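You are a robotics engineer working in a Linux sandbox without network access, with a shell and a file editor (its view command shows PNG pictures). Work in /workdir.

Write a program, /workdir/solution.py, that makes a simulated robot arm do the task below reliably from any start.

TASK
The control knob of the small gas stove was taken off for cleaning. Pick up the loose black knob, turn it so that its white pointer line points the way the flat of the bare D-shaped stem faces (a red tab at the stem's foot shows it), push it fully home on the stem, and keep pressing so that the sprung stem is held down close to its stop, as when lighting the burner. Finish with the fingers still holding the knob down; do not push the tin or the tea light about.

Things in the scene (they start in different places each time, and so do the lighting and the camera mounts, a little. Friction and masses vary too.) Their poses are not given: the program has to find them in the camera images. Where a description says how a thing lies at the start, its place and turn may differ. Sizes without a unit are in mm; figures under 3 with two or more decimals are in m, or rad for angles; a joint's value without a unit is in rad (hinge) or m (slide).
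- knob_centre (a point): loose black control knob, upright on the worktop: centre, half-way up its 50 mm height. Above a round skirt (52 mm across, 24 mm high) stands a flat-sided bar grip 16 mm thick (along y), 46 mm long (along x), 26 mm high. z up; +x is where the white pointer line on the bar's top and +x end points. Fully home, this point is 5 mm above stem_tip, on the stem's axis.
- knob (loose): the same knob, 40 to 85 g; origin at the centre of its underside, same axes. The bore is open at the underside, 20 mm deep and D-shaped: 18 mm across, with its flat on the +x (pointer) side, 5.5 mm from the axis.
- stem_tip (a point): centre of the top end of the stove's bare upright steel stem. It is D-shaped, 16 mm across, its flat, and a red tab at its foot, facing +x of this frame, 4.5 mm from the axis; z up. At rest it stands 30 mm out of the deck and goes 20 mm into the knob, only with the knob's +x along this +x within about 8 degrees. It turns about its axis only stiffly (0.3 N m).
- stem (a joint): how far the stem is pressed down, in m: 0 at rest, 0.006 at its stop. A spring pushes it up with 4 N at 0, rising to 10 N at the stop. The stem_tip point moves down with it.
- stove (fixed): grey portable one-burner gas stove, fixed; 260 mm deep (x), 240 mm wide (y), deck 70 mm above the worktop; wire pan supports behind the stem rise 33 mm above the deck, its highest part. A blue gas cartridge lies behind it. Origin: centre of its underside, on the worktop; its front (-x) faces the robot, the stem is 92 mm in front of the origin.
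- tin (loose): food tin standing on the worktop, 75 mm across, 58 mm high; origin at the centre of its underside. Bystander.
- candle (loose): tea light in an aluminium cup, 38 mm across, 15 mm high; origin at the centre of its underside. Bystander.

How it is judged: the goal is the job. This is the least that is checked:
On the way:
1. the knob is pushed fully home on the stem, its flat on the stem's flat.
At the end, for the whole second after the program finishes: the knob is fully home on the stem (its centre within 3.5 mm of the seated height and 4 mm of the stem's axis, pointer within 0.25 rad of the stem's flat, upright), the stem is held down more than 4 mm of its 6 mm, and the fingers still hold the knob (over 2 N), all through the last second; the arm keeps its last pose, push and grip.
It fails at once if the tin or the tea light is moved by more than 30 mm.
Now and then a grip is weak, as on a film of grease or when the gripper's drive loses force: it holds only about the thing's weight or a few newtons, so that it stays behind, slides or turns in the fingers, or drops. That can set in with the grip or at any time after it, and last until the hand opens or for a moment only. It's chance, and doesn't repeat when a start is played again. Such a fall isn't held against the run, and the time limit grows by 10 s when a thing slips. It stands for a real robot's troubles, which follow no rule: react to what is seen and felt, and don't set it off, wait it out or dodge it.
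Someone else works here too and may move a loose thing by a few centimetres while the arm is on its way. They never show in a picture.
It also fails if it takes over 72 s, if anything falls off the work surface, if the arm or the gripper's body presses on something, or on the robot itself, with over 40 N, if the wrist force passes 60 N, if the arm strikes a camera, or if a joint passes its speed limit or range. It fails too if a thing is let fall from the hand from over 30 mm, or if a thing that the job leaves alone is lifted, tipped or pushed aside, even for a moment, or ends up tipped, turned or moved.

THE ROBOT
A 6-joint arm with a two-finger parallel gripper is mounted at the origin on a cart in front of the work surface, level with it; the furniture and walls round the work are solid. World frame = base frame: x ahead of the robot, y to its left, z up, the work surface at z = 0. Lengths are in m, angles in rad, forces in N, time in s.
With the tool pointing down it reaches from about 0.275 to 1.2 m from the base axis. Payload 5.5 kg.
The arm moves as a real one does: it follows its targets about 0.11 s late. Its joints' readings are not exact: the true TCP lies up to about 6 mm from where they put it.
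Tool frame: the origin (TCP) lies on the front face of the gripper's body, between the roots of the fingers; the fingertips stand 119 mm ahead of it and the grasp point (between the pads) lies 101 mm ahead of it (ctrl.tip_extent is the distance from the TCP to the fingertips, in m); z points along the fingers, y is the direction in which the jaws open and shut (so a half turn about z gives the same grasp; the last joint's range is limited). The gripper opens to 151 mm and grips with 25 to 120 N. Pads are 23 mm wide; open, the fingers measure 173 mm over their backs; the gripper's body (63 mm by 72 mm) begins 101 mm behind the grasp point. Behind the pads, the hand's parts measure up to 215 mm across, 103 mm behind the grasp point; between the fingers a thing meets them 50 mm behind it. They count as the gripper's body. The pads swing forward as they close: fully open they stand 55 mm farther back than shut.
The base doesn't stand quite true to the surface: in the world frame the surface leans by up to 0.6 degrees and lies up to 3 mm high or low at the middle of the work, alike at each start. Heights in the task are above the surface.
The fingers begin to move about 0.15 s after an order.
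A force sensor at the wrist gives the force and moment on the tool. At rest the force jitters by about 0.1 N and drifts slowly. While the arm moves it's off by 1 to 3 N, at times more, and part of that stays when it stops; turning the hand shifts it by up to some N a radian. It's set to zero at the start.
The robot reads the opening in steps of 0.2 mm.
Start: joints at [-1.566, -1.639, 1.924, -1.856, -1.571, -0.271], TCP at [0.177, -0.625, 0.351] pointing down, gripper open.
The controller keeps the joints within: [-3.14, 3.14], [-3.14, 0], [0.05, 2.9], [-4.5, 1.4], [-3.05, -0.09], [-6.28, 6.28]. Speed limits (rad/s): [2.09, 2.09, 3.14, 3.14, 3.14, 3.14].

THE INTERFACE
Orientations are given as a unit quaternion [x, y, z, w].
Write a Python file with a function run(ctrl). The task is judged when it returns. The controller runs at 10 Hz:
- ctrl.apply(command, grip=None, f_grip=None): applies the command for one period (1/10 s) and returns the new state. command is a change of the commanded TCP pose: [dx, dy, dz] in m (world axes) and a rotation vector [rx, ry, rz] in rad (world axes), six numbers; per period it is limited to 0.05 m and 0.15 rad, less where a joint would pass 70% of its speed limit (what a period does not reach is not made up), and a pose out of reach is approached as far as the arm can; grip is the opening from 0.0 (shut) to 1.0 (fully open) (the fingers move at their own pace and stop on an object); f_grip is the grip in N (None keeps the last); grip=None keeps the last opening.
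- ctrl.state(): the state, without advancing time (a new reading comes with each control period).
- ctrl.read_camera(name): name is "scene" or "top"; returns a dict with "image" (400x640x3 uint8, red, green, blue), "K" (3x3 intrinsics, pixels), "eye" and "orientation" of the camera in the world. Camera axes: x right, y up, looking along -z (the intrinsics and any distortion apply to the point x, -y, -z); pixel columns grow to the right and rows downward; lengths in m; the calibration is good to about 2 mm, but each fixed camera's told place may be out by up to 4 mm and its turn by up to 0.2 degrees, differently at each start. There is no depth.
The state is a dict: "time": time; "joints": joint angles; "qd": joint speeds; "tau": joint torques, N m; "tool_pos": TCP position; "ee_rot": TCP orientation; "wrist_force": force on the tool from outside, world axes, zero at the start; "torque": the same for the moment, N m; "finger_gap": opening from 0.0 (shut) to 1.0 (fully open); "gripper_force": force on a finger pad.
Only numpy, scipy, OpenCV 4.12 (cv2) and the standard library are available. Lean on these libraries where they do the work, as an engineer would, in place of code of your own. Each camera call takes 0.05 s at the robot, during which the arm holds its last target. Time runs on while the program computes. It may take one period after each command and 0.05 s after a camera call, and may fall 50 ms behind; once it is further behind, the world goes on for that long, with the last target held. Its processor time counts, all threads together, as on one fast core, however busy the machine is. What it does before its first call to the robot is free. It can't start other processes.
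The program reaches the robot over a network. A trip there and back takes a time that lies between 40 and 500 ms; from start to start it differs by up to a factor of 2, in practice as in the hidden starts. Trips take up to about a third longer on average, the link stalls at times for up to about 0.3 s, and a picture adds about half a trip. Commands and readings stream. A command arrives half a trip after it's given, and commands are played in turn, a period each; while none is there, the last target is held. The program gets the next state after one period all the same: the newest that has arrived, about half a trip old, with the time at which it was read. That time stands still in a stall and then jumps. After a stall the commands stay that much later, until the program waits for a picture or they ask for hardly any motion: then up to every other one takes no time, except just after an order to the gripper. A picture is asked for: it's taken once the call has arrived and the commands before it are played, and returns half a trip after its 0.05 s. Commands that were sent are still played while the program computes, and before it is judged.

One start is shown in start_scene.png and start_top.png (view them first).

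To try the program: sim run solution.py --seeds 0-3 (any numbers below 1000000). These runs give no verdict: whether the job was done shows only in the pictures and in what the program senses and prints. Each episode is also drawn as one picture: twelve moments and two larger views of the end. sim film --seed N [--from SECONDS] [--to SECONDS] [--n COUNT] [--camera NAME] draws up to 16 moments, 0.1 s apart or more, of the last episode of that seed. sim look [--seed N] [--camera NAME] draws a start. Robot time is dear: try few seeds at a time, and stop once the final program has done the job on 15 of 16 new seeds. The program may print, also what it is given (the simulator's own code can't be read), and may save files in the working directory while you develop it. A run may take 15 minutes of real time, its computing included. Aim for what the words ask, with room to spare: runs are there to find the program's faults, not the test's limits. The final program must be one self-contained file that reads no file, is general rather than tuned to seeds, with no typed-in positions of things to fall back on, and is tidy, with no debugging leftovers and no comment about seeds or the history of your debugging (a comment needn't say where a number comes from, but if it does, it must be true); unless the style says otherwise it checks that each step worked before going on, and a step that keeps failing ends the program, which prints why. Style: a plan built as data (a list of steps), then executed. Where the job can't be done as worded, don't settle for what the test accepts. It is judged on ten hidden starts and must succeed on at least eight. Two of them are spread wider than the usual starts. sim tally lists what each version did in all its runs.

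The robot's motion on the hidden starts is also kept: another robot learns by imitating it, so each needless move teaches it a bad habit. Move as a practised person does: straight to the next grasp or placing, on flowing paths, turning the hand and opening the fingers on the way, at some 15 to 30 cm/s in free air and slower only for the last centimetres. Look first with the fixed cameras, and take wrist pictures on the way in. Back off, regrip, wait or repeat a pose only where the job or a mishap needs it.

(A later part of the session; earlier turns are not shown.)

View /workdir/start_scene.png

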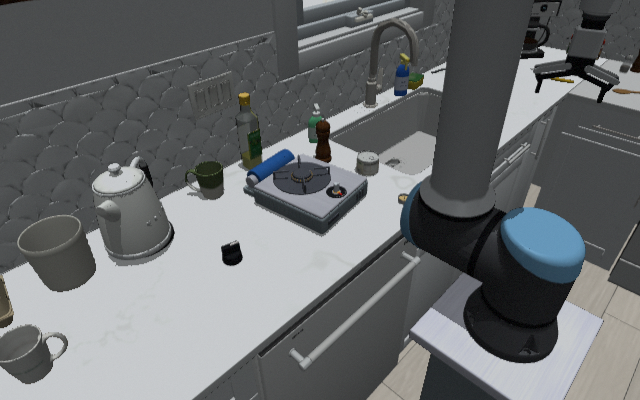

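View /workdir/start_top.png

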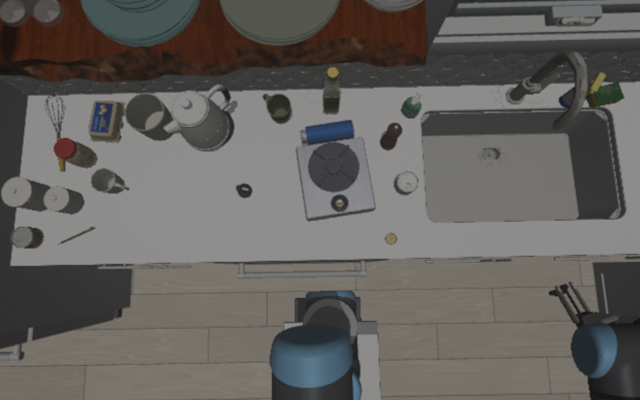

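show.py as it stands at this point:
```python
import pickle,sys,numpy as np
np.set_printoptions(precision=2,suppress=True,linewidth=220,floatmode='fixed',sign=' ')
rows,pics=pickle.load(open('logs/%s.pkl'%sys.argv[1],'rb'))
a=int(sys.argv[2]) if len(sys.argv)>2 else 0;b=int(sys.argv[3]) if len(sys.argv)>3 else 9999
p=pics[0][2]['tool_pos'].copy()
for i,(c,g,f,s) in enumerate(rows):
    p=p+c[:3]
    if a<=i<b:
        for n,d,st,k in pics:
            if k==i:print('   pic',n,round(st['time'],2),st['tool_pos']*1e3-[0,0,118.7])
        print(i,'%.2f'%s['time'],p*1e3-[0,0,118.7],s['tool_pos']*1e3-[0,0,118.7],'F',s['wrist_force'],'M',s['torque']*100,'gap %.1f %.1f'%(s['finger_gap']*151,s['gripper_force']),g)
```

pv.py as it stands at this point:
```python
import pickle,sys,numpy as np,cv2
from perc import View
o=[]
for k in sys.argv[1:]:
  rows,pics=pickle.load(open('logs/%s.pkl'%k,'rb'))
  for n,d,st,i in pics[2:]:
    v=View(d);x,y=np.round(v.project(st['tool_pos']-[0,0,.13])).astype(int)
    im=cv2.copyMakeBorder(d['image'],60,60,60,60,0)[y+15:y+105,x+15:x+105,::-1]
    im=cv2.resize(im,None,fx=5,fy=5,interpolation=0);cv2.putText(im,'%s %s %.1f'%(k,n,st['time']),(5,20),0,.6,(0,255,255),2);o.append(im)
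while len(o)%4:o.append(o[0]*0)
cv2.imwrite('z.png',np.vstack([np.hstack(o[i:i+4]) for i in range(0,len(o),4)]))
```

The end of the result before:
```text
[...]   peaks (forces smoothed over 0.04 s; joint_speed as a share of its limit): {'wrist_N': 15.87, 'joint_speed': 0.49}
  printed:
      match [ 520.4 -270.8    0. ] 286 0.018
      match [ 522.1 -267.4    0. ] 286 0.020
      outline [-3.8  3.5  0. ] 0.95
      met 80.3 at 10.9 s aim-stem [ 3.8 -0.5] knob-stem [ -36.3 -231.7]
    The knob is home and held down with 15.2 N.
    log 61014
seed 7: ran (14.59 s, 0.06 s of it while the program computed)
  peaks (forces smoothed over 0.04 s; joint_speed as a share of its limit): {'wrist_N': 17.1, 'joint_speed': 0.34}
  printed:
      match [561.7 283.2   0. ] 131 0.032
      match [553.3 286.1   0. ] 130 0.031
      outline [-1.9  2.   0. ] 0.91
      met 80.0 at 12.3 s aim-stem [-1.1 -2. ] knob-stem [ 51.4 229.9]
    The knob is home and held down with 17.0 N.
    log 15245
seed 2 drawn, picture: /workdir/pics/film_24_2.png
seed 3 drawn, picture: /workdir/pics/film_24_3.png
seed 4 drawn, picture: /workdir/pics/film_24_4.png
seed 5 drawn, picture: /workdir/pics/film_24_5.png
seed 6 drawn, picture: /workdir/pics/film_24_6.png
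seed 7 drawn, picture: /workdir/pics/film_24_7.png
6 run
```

```bash
cd /workdir; python3 show.py 94429 95 | cut -c1-150 | awk 'NR<40 || NR%2==0'; python3 show.py 15245 75 | cut -c1-150; python3 pv.py 94429 83020 15245
```

View /workdir/z.png

```text
95 10.57 [ 488.84   24.03  157.11] [ 490.06   32.04  157.07] F [-0.67 -2.53 -1.56] M [-25.38   4.48   1.86] gap 11.9 60.9 None
96 10.68 [ 488.84   24.03  157.11] [ 489.16   26.13  157.06] F [-1.08 -2.18 -1.61] M [-17.01   1.66   0.59] gap 11.9 60.9 None
   pic scene 11.02 [ 488.80   24.04  157.04]
97 11.08 [ 488.90   24.18  156.72] [ 488.80   24.04  157.04] F [-0.41 -1.18 -0.96] M [-0.46  0.48  1.10] gap 11.9 60.9 None
98 11.22 [ 489.17   24.91  153.74] [ 488.80   24.04  157.04] F [-0.52 -1.18 -0.85] M [-1.61  0.06  0.63] gap 11.9 60.9 None
99 11.32 [ 489.38   25.50  148.32] [ 488.80   24.05  157.04] F [-0.75 -1.31 -0.88] M [-0.35 -1.58  1.42] gap 11.9 60.9 None
100 11.43 [ 489.47   25.74  142.82] [ 488.88   24.20  156.66] F [-0.52 -1.26 -0.20] M [-1.95 -0.07  1.11] gap 11.9 60.9 None
101 11.52 [ 489.49   25.80  139.01] [ 489.08   24.59  155.03] F [-0.55 -0.99 -0.36] M [-1.39  0.69  1.98] gap 11.9 60.9 None
102 11.63 [ 489.49   25.81  137.11] [ 489.34   25.26  150.04] F [-0.28 -1.72 -0.57] M [ 0.21 -0.49  2.11] gap 11.9 60.9 None
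103 11.72 [ 489.49   25.81  137.11] [ 489.41   25.61  145.11] F [-0.30 -0.75 -1.30] M [ 1.19 -1.24  1.78] gap 11.9 60.9 None
104 11.81 [ 489.49   25.81  137.11] [ 489.40   25.77  141.34] F [-1.26 -1.04 -1.86] M [-0.14 -0.05  1.43] gap 11.9 60.9 None
105 11.93 [ 489.49   25.81  135.82] [ 489.38   25.84  137.83] F [ 0.18 -1.13 -1.32] M [-0.03 -0.63  1.55] gap 11.9 60.9 None
106 12.03 [ 489.49   25.81  134.02] [ 489.39   25.84  137.11] F [-0.47 -1.36 -1.06] M [-1.63  0.00  0.27] gap 11.9 60.9 None
107 12.12 [ 489.49   25.81  132.22] [ 489.44   25.82  137.00] F [-0.53 -1.26 -0.53] M [-0.81 -0.03 -0.06] gap 11.9 60.9 None
108 12.22 [ 489.49   25.81  131.48] [ 489.48   25.81  136.24] F [-0.73 -1.28 -0.37] M [-1.04  0.48  0.38] gap 11.9 60.9 None
109 12.33 [ 489.49   25.81  130.72] [ 489.47   25.82  134.56] F [-0.44 -1.55 -0.61] M [ 0.19 -0.61  2.33] gap 11.9 60.9 None
110 12.43 [ 489.49   25.81  129.04] [ 489.45   25.82  132.95] F [-0.37 -1.34 -1.22] M [-1.51 -0.40  0.30] gap 11.9 60.9 None
111 12.53 [ 489.49   25.81  127.43] [ 489.42   25.83  131.77] F [-0.62 -1.56 -0.70] M [-0.40  1.66  1.17] gap 11.9 60.9 None
112 12.63 [ 489.49   25.81  126.25] [ 489.45   25.82  130.87] F [-0.33 -1.33 -0.60] M [-0.94  0.11  1.31] gap 11.9 60.9 None
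113 12.72 [ 489.49   25.81  125.35] [ 489.56   25.79  129.79] F [-1.42 -0.43  3.44] M [ 14.53  50.74   0.71] gap 11.9 61.4 None
114 12.83 [ 489.49   25.81  124.51] [ 489.60   25.78  128.22] F [-2.26 -1.09  4.54] M [ 18.74  71.41   0.96] gap 11.9 61.6 None
115 12.93 [ 489.49   25.81  123.81] [ 489.64   25.77  126.97] F [-2.13 -0.33  5.62] M [22.56 88.04 -0.13] gap 11.9 61.8 None
116 12.99 [ 489.49   25.81  123.81] [ 489.65   25.76  126.39] F [-2.45 -0.58  6.38] M [ 25.35  96.09   1.16] gap 11.9 61.9 None
117 13.12 [ 489.77   25.51  124.10] [ 489.69   25.75  125.33] F [-3.22 -0.57  7.32] M [ 30.29 111.32  -0.40] gap 11.9 62.0 None
118 13.22 [ 490.04   25.21  124.40] [ 489.70   25.75  124.56] F [-3.37 -0.53  8.00] M [  32.83  117.24    0.06] gap 11.9 62.1 None
119 13.32 [ 490.31   24.91  124.69] [ 489.71   25.74  124.31] F [-3.41 -0.57  8.42] M [  35.82  124.31    0.85] gap 11.9 62.1 None
120 13.43 [ 490.59   24.61  124.99] [ 489.85   25.56  124.41] F [-4.13  0.20  8.35] M [  67.17  154.01    0.33] gap 11.9 62.2 None
121 13.53 [ 490.86   24.31  125.28] [ 490.03   25.37  124.61] F [-4.90  1.37  7.75] M [ 119.31  187.80    0.14] gap 11.9 62.2 None
122 13.61 [ 491.13   24.01  125.57] [ 490.15   25.23  124.73] F [-5.42  2.24  7.61] M [153.35 212.91  -0.29] gap 11.9 62.1 None
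123 13.71 [ 491.41   23.72  125.87] [ 490.31   25.03  124.91] F [-6.16  3.33  7.69] M [200.09 245.93  -1.80] gap 11.9 62.1 None
124 13.82 [ 491.68   23.42  126.16] [ 490.51   24.78  125.13] F [-6.89  4.23  7.64] M [250.19 283.11  -0.87] gap 11.9 62.1 None
125 13.93 [ 491.96   23.12  126.45] [ 490.69   24.56  125.32] F [-7.97  5.63  7.39] M [298.82 320.16  -1.45] gap 11.9 62.0 None
126 14.03 [ 491.92   23.48  126.45] [ 490.85   24.36  125.50] F [-8.87  6.95  7.40] M [348.55 352.45  -2.41] gap 11.9 62.0 None
127 14.12 [ 491.45   23.40  126.45] [ 490.99   24.19  125.65] F [-9.42  7.95  7.11] M [390.58 379.16  -3.99] gap 11.9 62.0 None
128 14.22 [ 491.23   22.97  126.45] [ 491.10   23.87  125.80] F [-11.23   6.26   7.05] M [322.93 460.43  -0.48] gap 11.9 62.0 None
129 14.30 [ 491.36   22.49  126.45] [ 491.13   23.95  125.86] F [-11.20   5.97   7.03] M [ 309.49  468.50    1.11] gap 11.9 62.0 None
130 14.43 [ 491.72   22.16  126.45] [ 490.92   23.91  125.94] F [-9.82  6.11  6.85] M [ 312.39  409.96    2.08] gap 11.9 62.0 None
131 14.52 [ 492.21   22.06  126.45] [ 490.74   23.71  126.01] F [-9.49  6.49  6.87] M [334.02 385.61  -0.93] gap 11.9 61.9 None
132 14.63 [ 492.69   22.19  126.45] [ 490.71   23.32  126.00] F [-9.67  8.22  6.90] M [412.70 394.07  -0.32] gap 11.9 61.9 None
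133 14.73 [ 493.07   22.51  126.45] [ 490.84   22.95  125.89] F [-11.93   7.37   7.23] M [ 366.77  483.88    0.82] gap 11.9 62.0 None
135 14.93 [ 493.35   23.44  126.45] [ 491.40   22.92  125.63] F [-14.96   7.26   7.33] M [ 374.80  614.00    1.26] gap 11.9 62.0 None
137 15.12 [ 492.95   24.34  126.45] [ 491.85   23.37  125.44] F [-17.39   4.03   7.61] M [ 236.54  729.80    2.85] gap 11.9 62.0 None
139 15.33 [ 492.10   24.82  126.45] [ 491.93   24.14  125.48] F [-17.28   1.21   7.37] M [ 106.87  726.66    1.46] gap 11.9 62.0 None
141 15.51 [ 491.11   24.75  126.45] [ 491.72   24.82  125.70] F [-13.70   2.10   7.13] M [ 146.50  584.55    1.00] gap 11.9 62.1 None
143 15.72 [ 490.31   24.17  126.45] [ 491.12   25.05  126.02] F [-10.05   1.45   6.79] M [123.37 423.11  -2.01] gap 11.9 62.0 None
145 15.92 [ 489.90   23.27  126.45] [ 490.53   24.88  126.28] F [-6.88  2.74  6.39] M [175.80 280.30  -0.69] gap 11.9 61.9 None
147 16.12 [ 489.97   22.28  126.45] [ 490.01   24.29  126.42] F [-5.47  4.03  6.09] M [227.30 209.45  -2.15] gap 11.9 61.9 None
149 16.32 [ 490.46   21.42  126.45] [ 489.69   23.36  126.40] F [-5.65  5.12  6.49] M [ 282.98  220.25    0.27] gap 11.9 61.9 None
151 16.53 [ 491.28   20.86  126.45] [ 489.81   22.67  126.27] F [-6.34  9.18  6.68] M [454.94 253.47  -0.56] gap 11.9 61.9 None
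153 16.72 [ 492.26   20.69  126.45] [ 490.14   22.18  126.05] F [-8.24 11.65  7.06] M [ 568.42  338.52    1.39] gap 11.9 61.9 None
155 16.93 [ 493.23   20.93  126.45] [ 490.74   21.88  125.73] F [-11.66  13.59   7.42] M [ 627.71  482.97    2.72] gap 11.9 62.0 None
157 17.13 [ 494.03   21.51  126.45] [ 491.43   21.86  125.49] F [-14.40  11.93   7.47] M [ 572.77  603.74    2.05] gap 11.9 62.1 None
159 17.32 [ 494.55   22.36  126.45] [ 492.04   22.08  125.28] F [-15.10   7.70   7.00] M [ 402.04  646.16    2.04] gap 11.9 62.2 None
161 17.52 [ 494.73   23.34  126.45] [ 492.70   22.46  125.28] F [-18.75   5.37   7.56] M [ 292.98  784.82    3.19] gap 11.9 62.2 None
163 17.72 [ 494.55   24.32  126.45] [ 493.03   23.15  125.25] F [-19.67   3.07   8.01] M [ 184.10  833.62    3.18] gap 11.9 62.2 None
165 17.92 [ 494.05   25.18  126.45] [ 493.20   24.05  125.32] F [-18.27   3.35   7.47] M [ 189.21  773.90    1.52] gap 11.9 62.2 None
167 18.12 [ 493.29   25.82  126.45] [ 493.16   25.02  125.52] F [-15.93   2.70   7.31] M [176.23 666.53  -1.86] gap 11.9 62.2 None
169 18.32 [ 492.36   26.17  126.45] [ 492.87   25.68  125.75] F [-12.74   2.21   7.29] M [143.81 544.82  -1.81] gap 11.9 62.2 None
171 18.52 [ 491.36   26.21  126.45] [ 492.37   26.15  126.05] F [-9.42  0.82  6.86] M [ 85.80 408.26  -2.15] gap 11.9 62.1 None
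173 18.73 [ 490.41   25.94  126.45] [ 491.73   26.26  126.36] F [-6.07  0.24  6.15] M [ 58.80 257.04  -2.96] gap 11.9 62.1 None
175 18.93 [ 489.58   25.39  126.45] [ 491.10   26.21  126.63] F [-2.88  0.75  6.13] M [ 84.56 114.90  -1.86] gap 11.9 62.0 None
177 19.13 [ 488.95   24.61  126.45] [ 490.41   25.84  126.86] F [-0.44  1.04  5.59] M [96.50  9.86 -0.96] gap 11.9 62.0 None
179 19.32 [ 488.58   23.69  126.45] [ 489.78   25.14  126.96] F [ 0.08 -0.45  5.74] M [ 38.78 -15.46   1.57] gap 11.9 61.9 None
181 19.52 [ 488.51   23.19  126.90] [ 489.25   24.30  126.99] F [ 0.77  0.18  5.48] M [ 71.32 -33.66   1.65] gap 11.9 61.9 None
183 19.72 [ 488.51   23.19  136.80] [ 488.91   23.45  126.95] F [-0.08  0.97  5.77] M [95.79 -7.14 -0.77] gap 11.9 62.0 None
185 19.92 [ 488.51   23.19  150.65] [ 488.76   23.31  129.15] F [-0.19  1.01  3.19] M [118.16 -46.81   0.17] gap 11.9 61.7 None
187 20.12 [ 488.51   23.19  154.45] [ 488.44   23.22  140.34] F [-0.66 -2.01 -1.83] M [-0.79  0.01  1.34] gap 11.7 61.1 None
189 20.32 [ 488.51   23.19  154.45] [ 488.57   23.18  152.32] F [-0.63 -0.89 -0.46] M [-0.60  0.85 -0.31] gap 11.7 61.1 None
190 20.80 [ 488.78   23.16  154.13] [ 488.46   23.21  154.39] F [-0.44 -1.10 -0.96] M [-0.59 -0.68  0.39] gap 11.7 61.1 None
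192 20.99 [ 491.50   22.85  145.90] [ 488.54   23.21  154.31] F [-0.53 -1.08 -0.93] M [-0.65  1.39  1.30] gap 11.7 61.1 None
194 21.21 [ 492.15   22.77  136.37] [ 490.61   22.95  149.69] F [ 0.50 -1.22 -0.61] M [ 0.11 -1.93  0.45] gap 11.7 61.1 None
196 21.38 [ 492.17   22.77  134.45] [ 491.86   22.81  140.93] F [-0.87 -1.02 -1.02] M [-0.57 -1.32  2.24] gap 11.7 61.1 None
198 21.61 [ 492.17   22.77  132.65] [ 492.04   22.81  134.63] F [-0.60 -1.26 -1.06] M [-1.07 -0.13  1.07] gap 11.7 61.1 None
200 21.81 [ 492.17   22.77  129.05] [ 492.16   22.78  133.88] F [-0.25 -1.37 -0.30] M [-1.96  0.00  1.03] gap 11.7 61.1 None
202 22.00 [ 492.17   22.77  127.37] [ 492.33   22.72  130.98] F [-1.56 -0.62  4.60] M [ 16.44  59.64   1.02] gap 11.7 61.9 None
204 22.21 [ 492.17   22.77  131.39] [ 492.40   22.70  128.60] F [-2.33 -0.82  7.20] M [ 23.60  90.45   1.32] gap 11.7 62.2 None
206 22.41 [ 492.17   22.77  146.54] [ 492.34   22.72  129.06] F [-2.39 -0.53  6.54] M [ 21.05  73.85   1.67] gap 11.7 62.2 None
208 22.61 [ 492.17   22.77  157.17] [ 492.09   22.80  139.22] F [ 0.22 -1.51 -0.48] M [-1.76 -0.30  0.68] gap 11.7 61.1 None
210 22.78 [ 492.17   22.77  157.64] [ 492.19   22.77  151.50] F [ 0.15 -0.90 -0.09] M [-0.64  0.50  0.90] gap 11.7 61.1 None
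   pic scene 23.24 [ 492.12   22.79  157.58]
213 23.45 [ 490.70   24.35  154.74] [ 492.12   22.79  157.57] F [-0.23 -1.15 -0.98] M [-3.16 -0.48  1.52] gap 11.7 61.1 None
215 23.65 [ 489.05   26.11  143.51] [ 491.62   23.38  156.59] F [ 0.26 -1.26 -0.37] M [-3.69 -4.58  0.96] gap 11.7 61.1 None
217 23.85 [ 488.92   26.25  137.64] [ 489.71   25.44  149.16] F [-0.20 -0.22 -1.00] M [ 1.50  0.60  0.24] gap 11.7 61.1 None
219 24.05 [ 488.92   26.25  137.64] [ 488.85   26.24  139.91] F [ 0.32 -0.65 -0.91] M [-0.84  0.84  2.09] gap 11.7 61.1 None
221 24.25 [ 488.92   26.25  134.04] [ 488.83   26.27  137.58] F [-0.32 -1.09 -0.85] M [-1.02 -0.92  1.34] gap 11.7 61.1 None
223 24.45 [ 488.92   26.25  131.80] [ 488.90   26.25  135.78] F [-0.47 -1.55 -0.54] M [-0.05 -0.82  3.60] gap 11.7 61.1 None
225 24.64 [ 488.92   26.25  128.78] [ 488.85   26.27  132.53] F [-0.21 -1.47 -0.85] M [-1.21  0.28  1.74] gap 11.7 61.1 None
227 24.86 [ 488.92   26.25  126.12] [ 488.89   26.26  130.08] F [-0.18 -0.94 -0.95] M [ 0.07 -0.46 -0.28] gap 11.7 61.1 None
229 25.05 [ 488.92   26.25  123.16] [ 488.86   26.27  127.12] F [-0.05 -0.57 -0.75] M [ 0.50 -1.31  2.18] gap 11.7 61.1 None
231 25.26 [ 488.92   26.25  120.40] [ 488.88   26.26  124.53] F [-0.02 -1.44 -0.88] M [-0.05  1.71  2.60] gap 11.7 61.1 None
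233 25.46 [ 488.92   26.25  117.56] [ 488.87   26.26  121.61] F [-0.39 -1.01 -0.60] M [-1.48 -0.36  0.49] gap 11.7 61.1 None
235 25.66 [ 488.92   26.25  115.02] [ 488.88   26.26  118.95] F [-0.04 -1.23 -0.53] M [-1.54 -0.49  1.53] gap 11.7 61.1 None
237 25.86 [ 488.92   26.25  111.99] [ 488.86   26.26  116.11] F [-0.11 -1.47 -0.72] M [-0.03  0.55  1.39] gap 11.7 61.1 None
239 26.06 [ 488.92   26.25  109.47] [ 488.88   26.26  113.40] F [-0.74 -0.99  1.64] M [  1.72  12.27   2.70] gap 11.7 61.5 None
241 26.25 [ 488.92   26.25  107.59] [ 489.08   26.20  111.02] F [-1.51 -0.71  5.34] M [ 14.43  50.02   1.16] gap 11.7 61.9 None
243 26.44 [ 488.92   26.25  106.89] [ 489.17   26.17  108.70] F [-2.05 -0.46  7.06] M [ 21.56  71.17   0.92] gap 11.7 62.2 None
245 26.65 [ 488.92   26.25  106.43] [ 489.23   26.16  107.85] F [-2.70 -0.54  8.14] M [25.18 88.47 -0.35] gap 11.7 62.3 None
247 26.85 [ 488.92   26.25  106.40] [ 489.32   26.13  107.17] F [-3.04 -0.32 11.55] M [  30.31  112.71    2.75] gap 11.9 62.8 None
75 8.51 [ 510.38   53.69  157.66] [ 516.65   80.87  157.69] F [-1.31  0.52 -0.27] M [-7.60  4.27  1.03] gap 11.9 60.9 None
76 8.61 [ 510.27   53.24  157.66] [ 513.21   66.00  157.64] F [-1.38  0.40  0.01] M [-12.03   4.74   2.03] gap 11.9 60.9 None
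77 8.71 [ 510.27   53.24  157.66] [ 511.25   57.50  157.62] F [-0.40 -0.41 -1.77] M [-10.85   5.75   2.98] gap 11.9 60.9 None
78 8.82 [ 510.27   53.24  157.66] [ 510.43   53.98  157.62] F [-1.17  0.49 -0.55] M [-4.95  4.74  2.01] gap 11.9 60.9 None
   pic scene 9.09 [ 510.24   53.24  157.61]
79 9.20 [ 510.18   53.07  157.29] [ 510.23   53.24  157.60] F [-0.93  0.88 -0.79] M [ 2.65  1.50  1.06] gap 11.9 60.9 None
80 9.29 [ 509.71   52.25  154.35] [ 510.23   53.25  157.60] F [-0.95  0.83 -0.91] M [ 2.44  3.31  1.09] gap 11.9 60.9 None
81 9.38 [ 509.33   51.58  148.92] [ 510.21   53.19  157.50] F [-1.00  0.95 -0.70] M [ 2.41  0.24  2.62] gap 11.9 60.9 None
82 9.49 [ 509.17   51.31  143.39] [ 510.05   52.77  156.26] F [-1.12  0.64 -0.27] M [ 6.46 -0.18  0.56] gap 11.9 60.9 None
83 9.61 [ 509.13   51.24  139.57] [ 509.62   51.98  151.92] F [-1.68  1.52 -0.15] M [ 2.62  2.32  2.25] gap 11.9 60.9 None
84 9.70 [ 509.13   51.24  137.66] [ 509.31   51.54  147.06] F [-1.14  0.95 -0.77] M [-0.78  2.36  0.43] gap 11.9 60.9 None
85 9.79 [ 509.13   51.24  137.66] [ 509.11   51.34  142.58] F [-1.00  1.08 -1.09] M [ 0.95  2.66  2.01] gap 11.9 60.9 None
86 9.90 [ 509.13   51.24  137.06] [ 509.03   51.27  139.05] F [-0.57  0.31 -1.04] M [ 1.67  1.49  1.41] gap 11.9 60.9 None
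87 10.01 [ 509.13   51.24  135.26] [ 509.02   51.26  137.71] F [-0.88  0.96 -0.69] M [ 2.06  1.73  0.23] gap 11.9 60.9 None
88 10.09 [ 509.13   51.24  133.46] [ 509.08   51.25  137.39] F [-0.88  0.61 -0.67] M [ 3.12  1.99  0.61] gap 11.9 60.9 None
89 10.21 [ 509.13   51.24  131.87] [ 509.12   51.24  136.19] F [-1.30  0.81 -0.76] M [ 3.32  1.83  0.37] gap 11.9 60.9 None
90 10.31 [ 509.13   51.24  130.66] [ 509.10   51.24  134.47] F [-1.18  1.12 -0.93] M [ 2.54  0.94  0.44] gap 11.9 60.9 None
91 10.40 [ 509.13   51.24  128.94] [ 509.09   51.25  132.90] F [-1.38 -0.08 -0.18] M [ 2.33  2.16  2.44] gap 11.9 60.9 None
92 10.50 [ 509.13   51.24  127.38] [ 509.08   51.25  131.45] F [-0.97  0.43 -0.48] M [ 1.78  3.01  1.49] gap 11.9 60.9 None
93 10.60 [ 509.13   51.24  125.92] [ 509.10   51.24  130.00] F [-0.97  0.46 -0.47] M [ 2.17 -0.15  1.29] gap 11.9 60.9 None
94 10.70 [ 509.13   51.24  124.48] [ 509.09   51.25  128.39] F [-1.63  1.08 -0.54] M [ 2.33  1.27  2.90] gap 11.9 60.9 None
95 10.80 [ 509.13   51.24  122.86] [ 509.08   51.25  126.85] F [-1.48  0.62 -0.71] M [ 1.85  1.09  1.31] gap 11.9 60.9 None
96 10.88 [ 509.13   51.24  121.33] [ 509.09   51.24  125.64] F [-1.27  0.82 -0.47] M [ 3.01  1.48  1.53] gap 11.9 60.9 None
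97 10.98 [ 509.13   51.24  120.11] [ 509.09   51.25  124.14] F [-0.55  0.99 -0.71] M [ 3.97  2.62  2.94] gap 11.9 60.9 None
98 11.10 [ 509.13   51.24  118.62] [ 509.09   51.25  122.31] F [-0.95  0.97 -1.20] M [ 2.52  1.00  0.83] gap 11.9 60.9 None
99 11.20 [ 509.13   51.24  116.82] [ 509.08   51.25  120.90] F [-1.45  0.73 -0.37] M [ 2.05  0.25  1.05] gap 11.9 60.9 None
100 11.30 [ 509.13   51.24  115.38] [ 509.09   51.24  119.55] F [-1.32  0.45 -0.67] M [ 1.44  1.65  1.62] gap 11.9 60.9 None
101 11.37 [ 509.13   51.24  114.03] [ 509.10   51.24  118.52] F [-1.13  0.93 -1.00] M [ 2.57  0.43  1.66] gap 11.9 60.9 None
102 11.37 [ 509.13   51.24  113.00] [ 509.10   51.24  118.52] F [-1.13  0.93 -1.00] M [ 2.57  0.43  1.66] gap 11.9 60.9 None
103 11.37 [ 509.13   51.24  113.00] [ 509.10   51.24  118.52] F [-1.13  0.93 -1.00] M [ 2.57  0.43  1.66] gap 11.9 60.9 None
104 11.71 [ 509.13   51.24  113.00] [ 509.07   51.25  115.32] F [-0.99  0.58 -0.61] M [ 3.22  1.88  0.23] gap 11.9 60.9 None
105 11.81 [ 509.13   51.24  111.20] [ 509.12   51.24  115.01] F [-0.89  0.31 -0.75] M [ 1.92  1.64  1.27] gap 11.9 60.9 None
106 11.91 [ 509.13   51.24  109.48] [ 509.10   51.24  113.94] F [-1.18  0.94 -0.48] M [ 2.54  1.47  2.13] gap 11.9 60.9 None
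107 11.93 [ 509.13   51.24  108.41] [ 509.10   51.24  113.75] F [-0.62  0.56 -0.64] M [ 2.38  2.77  1.22] gap 11.9 60.9 None
108 12.11 [ 509.13   51.24  108.23] [ 509.27   51.20  112.75] F [-1.90  1.05  3.56] M [ 9.06 40.98 -0.71] gap 11.9 61.3 None
109 12.20 [ 509.13   51.24  107.57] [ 509.30   51.19  111.44] F [-2.15  0.95  4.71] M [12.07 55.18 -0.63] gap 11.9 61.5 None
110 12.31 [ 509.13   51.24  107.18] [ 509.32   51.19  109.83] F [-2.67  1.11  6.02] M [ 16.67  72.08   1.39] gap 11.9 61.7 None
111 12.41 [ 509.13   51.24  106.61] [ 509.35   51.18  108.71] F [-3.35  1.04  7.02] M [ 19.15  92.47   0.32] gap 11.9 61.9 None
112 12.51 [ 509.13   51.24  106.29] [ 509.36   51.18  108.02] F [-3.82  1.10  7.82] M [  22.86  105.54    0.25] gap 11.9 62.0 None
113 12.61 [ 509.13   51.24  106.24] [ 509.40   51.17  107.57] F [-3.56  1.12  8.09] M [  23.18  112.05    0.67] gap 11.9 62.1 None
114 12.70 [ 509.13   51.24  106.01] [ 509.41   51.17  107.14] F [-4.07  1.36  8.84] M [ 24.45 116.79  -0.65] gap 11.9 62.1 None
115 12.81 [ 509.13   51.24  106.01] [ 509.50   51.15  106.97] F [-4.77  1.54 12.13] M [ 33.33 156.42  -0.13] gap 11.9 62.6 None
116 12.88 [ 509.13   51.24  106.01] [ 509.55   51.14  106.94] F [-5.07  1.56 13.25] M [ 33.69 165.99  -0.30] gap 11.9 62.8 None
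```

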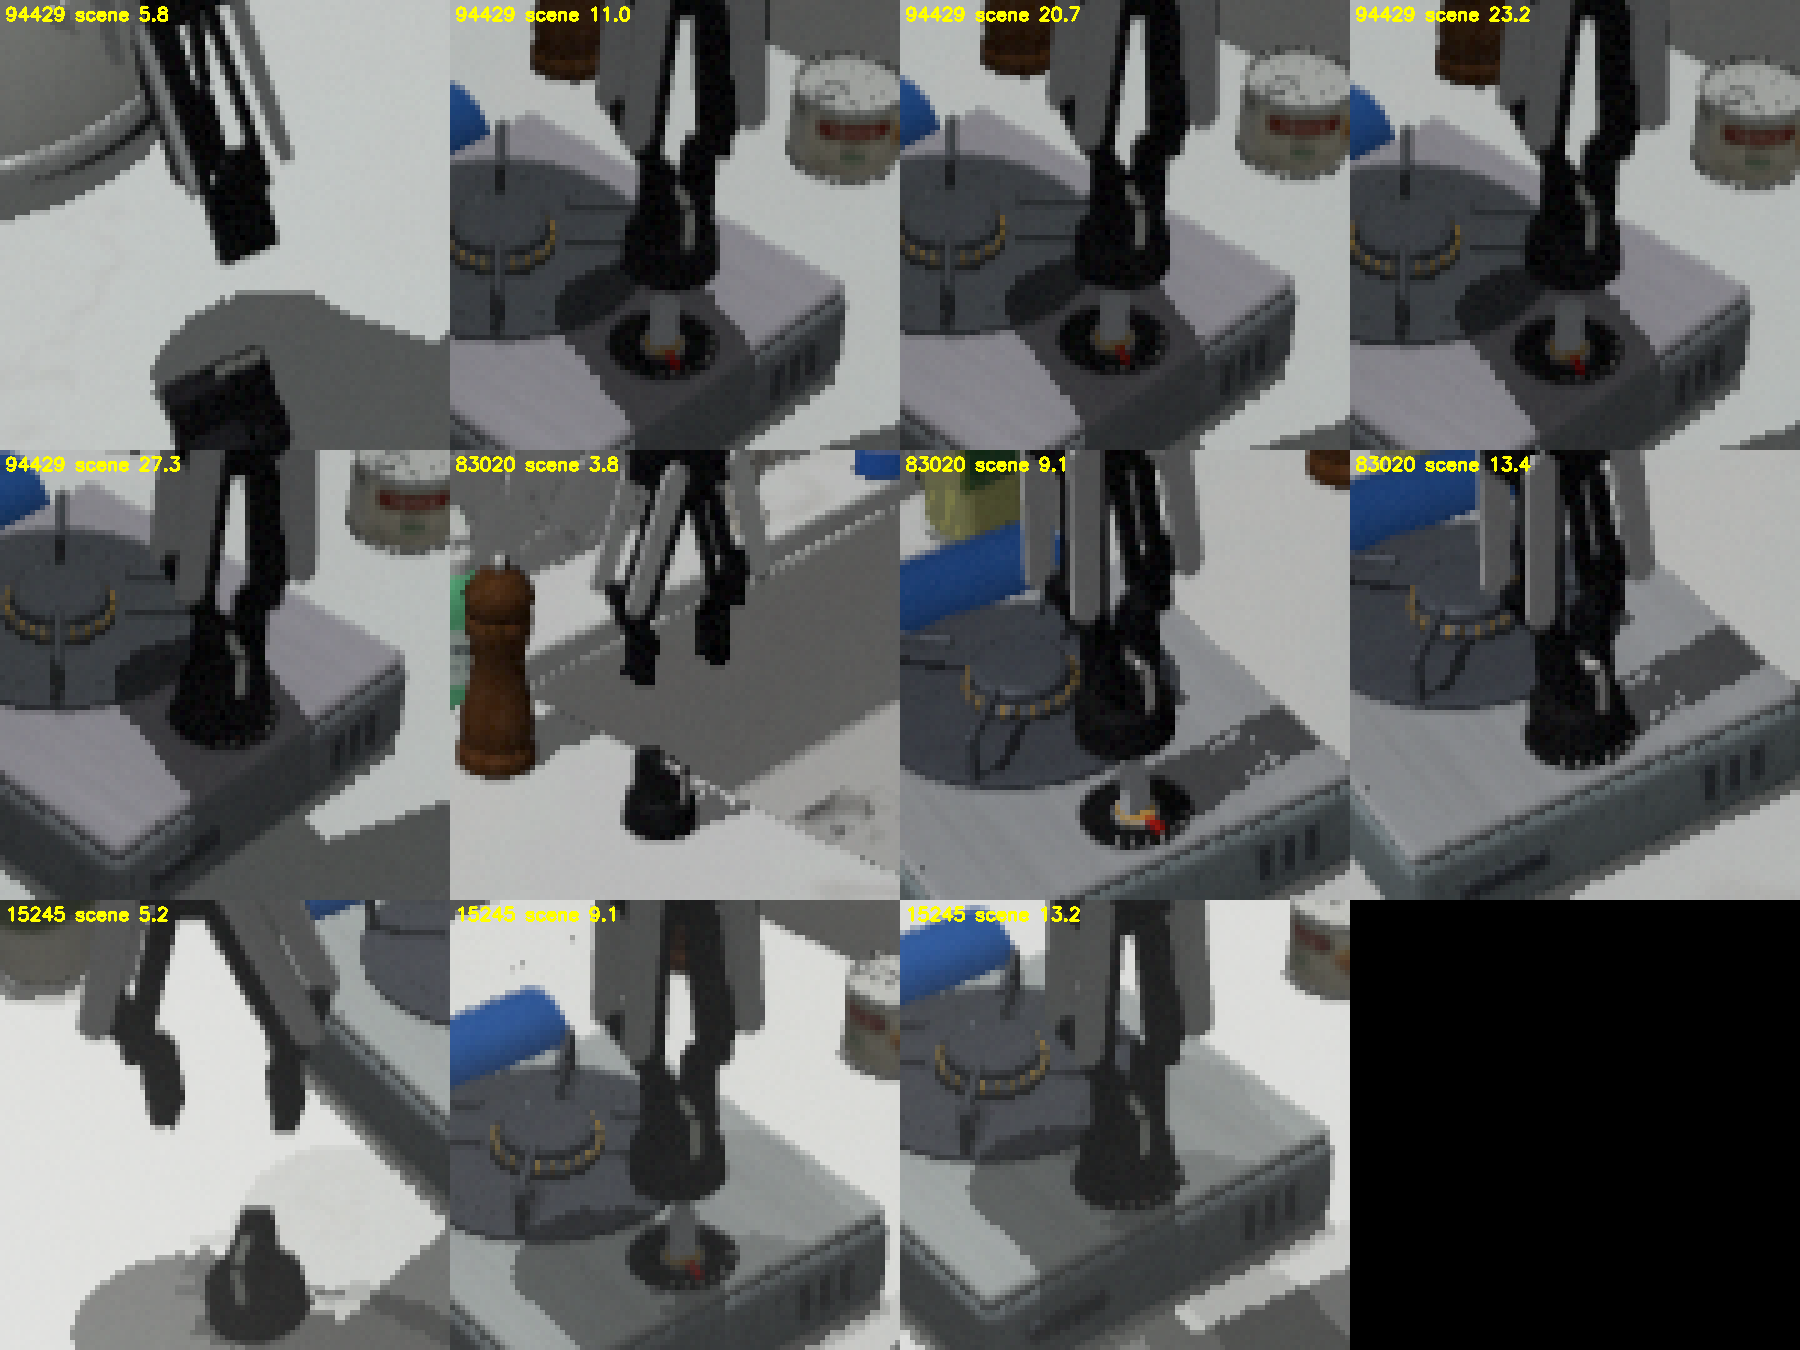

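```bash
cd /workdir; cat > probe.py <<'E'

def probe(s):
    arm=s.arm
    a0=s.aim()
    # try small offsets until it goes in
    for off in ([0,0],[-.6,.6],[.6,-.6],[.6,.6],[-.6,-.6]):
        aim=a0+np.r_[off,0]*1e-3
        arm.glide([at_height(aim,.104+s.hang)])
        while s.knob_z>.092 and arm.force[2]<3.5: s.push()
        if arm.force[2]<3.5: break
        print('blocked',off,s.knob_z*1e3+s.stem_depth()*1e3)
        arm.glide([at_height(aim,.104+s.hang)])
    arm.wait(lambda:False,.5);arm.tare()
    z=arm.target[2];c=at_height(a0,z);y0=arm.yaw
    out=[]
    for ang in (0,np.pi,np.pi/2,-np.pi/2):
        u=heading(s.stem.yaw+ang);rec=[]
        arm.glide([c])
        for k in range(17):
            arm.step(c+u*min(k,14)*2e-4);rec.append(((arm.pos-c)@u*1e3,-arm.force@u))
        rec=np.array(rec);m=rec[:,1]>1.2
        out.append(np.polyfit(rec[m,1],rec[m,0],1)[1] if m.sum()>2 else np.nan)
    out=np.array(out);cx,cy=(out[0]-out[1])/2,(out[2]-out[3])/2
    w=cx*heading(s.stem.yaw)+cy*heading(s.stem.yaw+np.pi/2)
    ray=s.scene_dial-s.sight[0].eye;b=bearing(ray)
    print('  limits',np.round(out,2).tolist(),'centre along ray %.2f across %.2f'%(w@heading(b),w@heading(b+np.pi/2)),'world',w[:2])
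    c=c+w*1e-3;arm.glide([c]);arm.wait(lambda:False,.4);t0=arm.state['torque'][2];lim=[]
    for sg in (1,-1):
        for k in range(30):
            arm.step(yaw=y0+sg*np.radians(4+k*.6))
            if abs(arm.state['torque'][2]-t0)>.06 and k>3:break
        lim.append(np.degrees(wrap(bearing(Rotation.from_quat(arm.state['ee_rot']).apply([1,0,0]))-y0)))
        arm.step(yaw=y0);arm.wait(lambda:False,.3)
    print('  yaw limits',np.array(lim))
    s.meet_stem()
    if not MAP: return
    for ang in (0,np.pi,np.pi/2):
      for r in (.8,1.3,2,3,4):
        arm.glide([at_height(arm.target,.104+s.hang)]);arm.glide([at_height(c+r*1e-3*heading(s.stem.yaw+ang),.104+s.hang)]);arm.wait(lambda:False,.2);arm.tare()
        while s.knob_z>.093 and arm.force[2]<4.5: s.push()
        print('  map',round(ang,1),r,'%.1f'%(s.knob_z*1e3+s.stem_depth()*1e3),arm.force)
PLAN=PLAN[:PLAN.index(Job.line_up)]+[probe]
E
(cat solution.py spy.py probe.py; echo MAP=True; cat logwrap.py) > dev.py; sim run dev.py --seeds 3 | grep -v match;(cat solution.py spy.py probe.py; echo MAP=False; cat logwrap.py) > dev.py; sim run dev.py --seeds 8-12 | grep -v -e match -e drawn
```

```text
seed 3: ran (61.26 s, 0.05 s of it while the program computed)
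  peaks (forces smoothed over 0.04 s; joint_speed as a share of its limit): {'wrist_N': 13.59, 'joint_speed': 0.37}; upsets: ['knob was moved 25 mm at 4.5 s']
  printed:
      outline [-2.9  3.7 -0. ] 0.96
      limits [1.94, 0.12, 0.65, 1.35] centre along ray -0.97 across -0.02 world [-0.7  0.7]
      yaw limits [19.6 -6.8]
      met 80.7 at 30.4 s aim-stem [-0.1  2.3] knob-stem [ 63.5 435.9]
      map 0 0.8 92.5 [ 0.1 -0.4  0.4]
      map 0 1.3 92.6 [ 0.8 -0.5  0.5]
      map 0 2 96.6 [-1.3 -0.1  4.9]
      map 0 3 96.9 [-0.3  0.1  5.2]
      map 0 4 99.7 [-0.8  0.3  4.5]
      map 3.1 0.8 92.4 [-0.1  0.5  0.3]
      map 3.1 1.3 92.5 [-1.   0.4  0.5]
      map 3.1 2 97.7 [-2.3  0.6  4.6]
      map 3.1 3 100.2 [-1.2  0.3  5. ]
      map 3.1 4 99.8 [-1.4  0.   4.7]
      map 1.6 0.8 92.5 [ 0.2 -0.6  0.3]
      map 1.6 1.3 92.5 [0.4 0.2 0.3]
      map 1.6 2 97.0 [-0.5  0.4  5.2]
      map 1.6 3 97.3 [-0.9  2.3  6. ]
      map 1.6 4 100.4 [-1.4  0.4  5. ]
    The knob is home and held down with 5.0 N.
    log 94429
seed 3 drawn, picture: /workdir/pics/film_25_3.png
1 run
seed 8: ran (29.0 s, 0.06 s of it while the program computed)
  peaks (forces smoothed over 0.04 s; joint_speed as a share of its limit): {'wrist_N': 14.16, 'joint_speed': 0.34}; upsets: ['knob was moved 16 mm at 2.9 s']
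  printed:
      outline [-1.5  0.8  0. ] 1.00
      limits [1.24, 0.89, 1.06, 1.55] centre along ray -0.29 across -0.08 world [-0.3  0.1]
      yaw limits [19.8 -7. ]
      met 79.7 at 27.5 s aim-stem [ 4.5 -0.8] knob-stem [  72.8 -441.2]
    The knob is home and held down with 6.9 N.
    log 87161
seed 9: ran (20.82 s, 0.06 s of it while the program computed)
  peaks (forces smoothed over 0.04 s; joint_speed as a share of its limit): {'wrist_N': 14.51, 'joint_speed': 0.46}; upsets: ['knob was moved 22 mm at 3.3 s']
  printed:
      outline [-0.9  0.4  0. ] 1.00
      limits [0.86, 1.1, nan, 0.59] centre along ray nan across nan world [nan nan]
    Traceback (most recent call last):
      File "/workdir/dev.py", line 751, in run
        try: _run(l)
             ~~~~^^^
      File "/workdir/dev.py", line 673, in run
        step(job)
        ~~~~^^^^^
      File "/workdir/dev.py", line 722, in probe
        c=c+w*1e-3;arm.glide([c]);arm.wait(lambda:False,.4);t0=arm.state['torque'][2];lim=[]
                   ~~~~~~~~~^^^^^
      File "/workdir/dev.py", line 374, in glide
        for share in progress(run[-1], turn, end_speed):
                     ~~~~~~~~^^^^^^^^^^^^^^^^^^^^^^^^^^
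      File "/workdir/dev.py", line 315, in progress
        periods = int(np.ceil((max(cruise, ramp) + ramp) / DT))
    ValueError: cannot convert float NaN to integer
    
    log 00933
seed 10: ran (29.82 s, 0.07 s of it while the program computed)
  peaks (forces smoothed over 0.04 s; joint_speed as a share of its limit): {'wrist_N': 16.71, 'joint_speed': 0.34}
  printed:
      outline [-2.2  0.7 -0. ] 0.96
      limits [0.97, 0.94, 1.49, 1.1] centre along ray 0.11 across -0.17 world [-0.  -0.2]
      yaw limits [19.1 -6.2]
      met 79.7 at 28.3 s aim-stem [ 5.2 -3.7] knob-stem [  70.4 -353.4]
    The knob is home and held down with 6.1 N.
    log 89971
seed 11: ran (29.7 s, 0.06 s of it while the program computed)
  peaks (forces smoothed over 0.04 s; joint_speed as a share of its limit): {'wrist_N': 18.36, 'joint_speed': 0.46}
  printed:
      outline [-1.2  1.9  0. ] 0.96
      limits [1.7, 0.33, 0.87, 1.51] centre along ray -0.73 across 0.21 world [-0.4  0.7]
      yaw limits [19.7 -6.7]
      met 80.4 at 28.2 s aim-stem [13.2 -4.9] knob-stem [-117.5  202.5]
    The knob is home and held down with 6.5 N.
    log 18494
seed 12: ran (29.26 s, 0.05 s of it while the program computed)
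  peaks (forces smoothed over 0.04 s; joint_speed as a share of its limit): {'wrist_N': 16.13, 'joint_speed': 0.34}
  printed:
      outline [-0.1 -1.5  0. ] 0.95
      limits [1.26, 0.73, 1.22, 1.34] centre along ray -0.26 across -0.06 world [-0.2  0.1]
      yaw limits [19.4 -6.7]
      met 79.9 at 27.8 s aim-stem [ 3.1 -4.5] knob-stem [ -42.4 -212.7]
    The knob is home and held down with 7.2 N.
    log 18399
5 run
```

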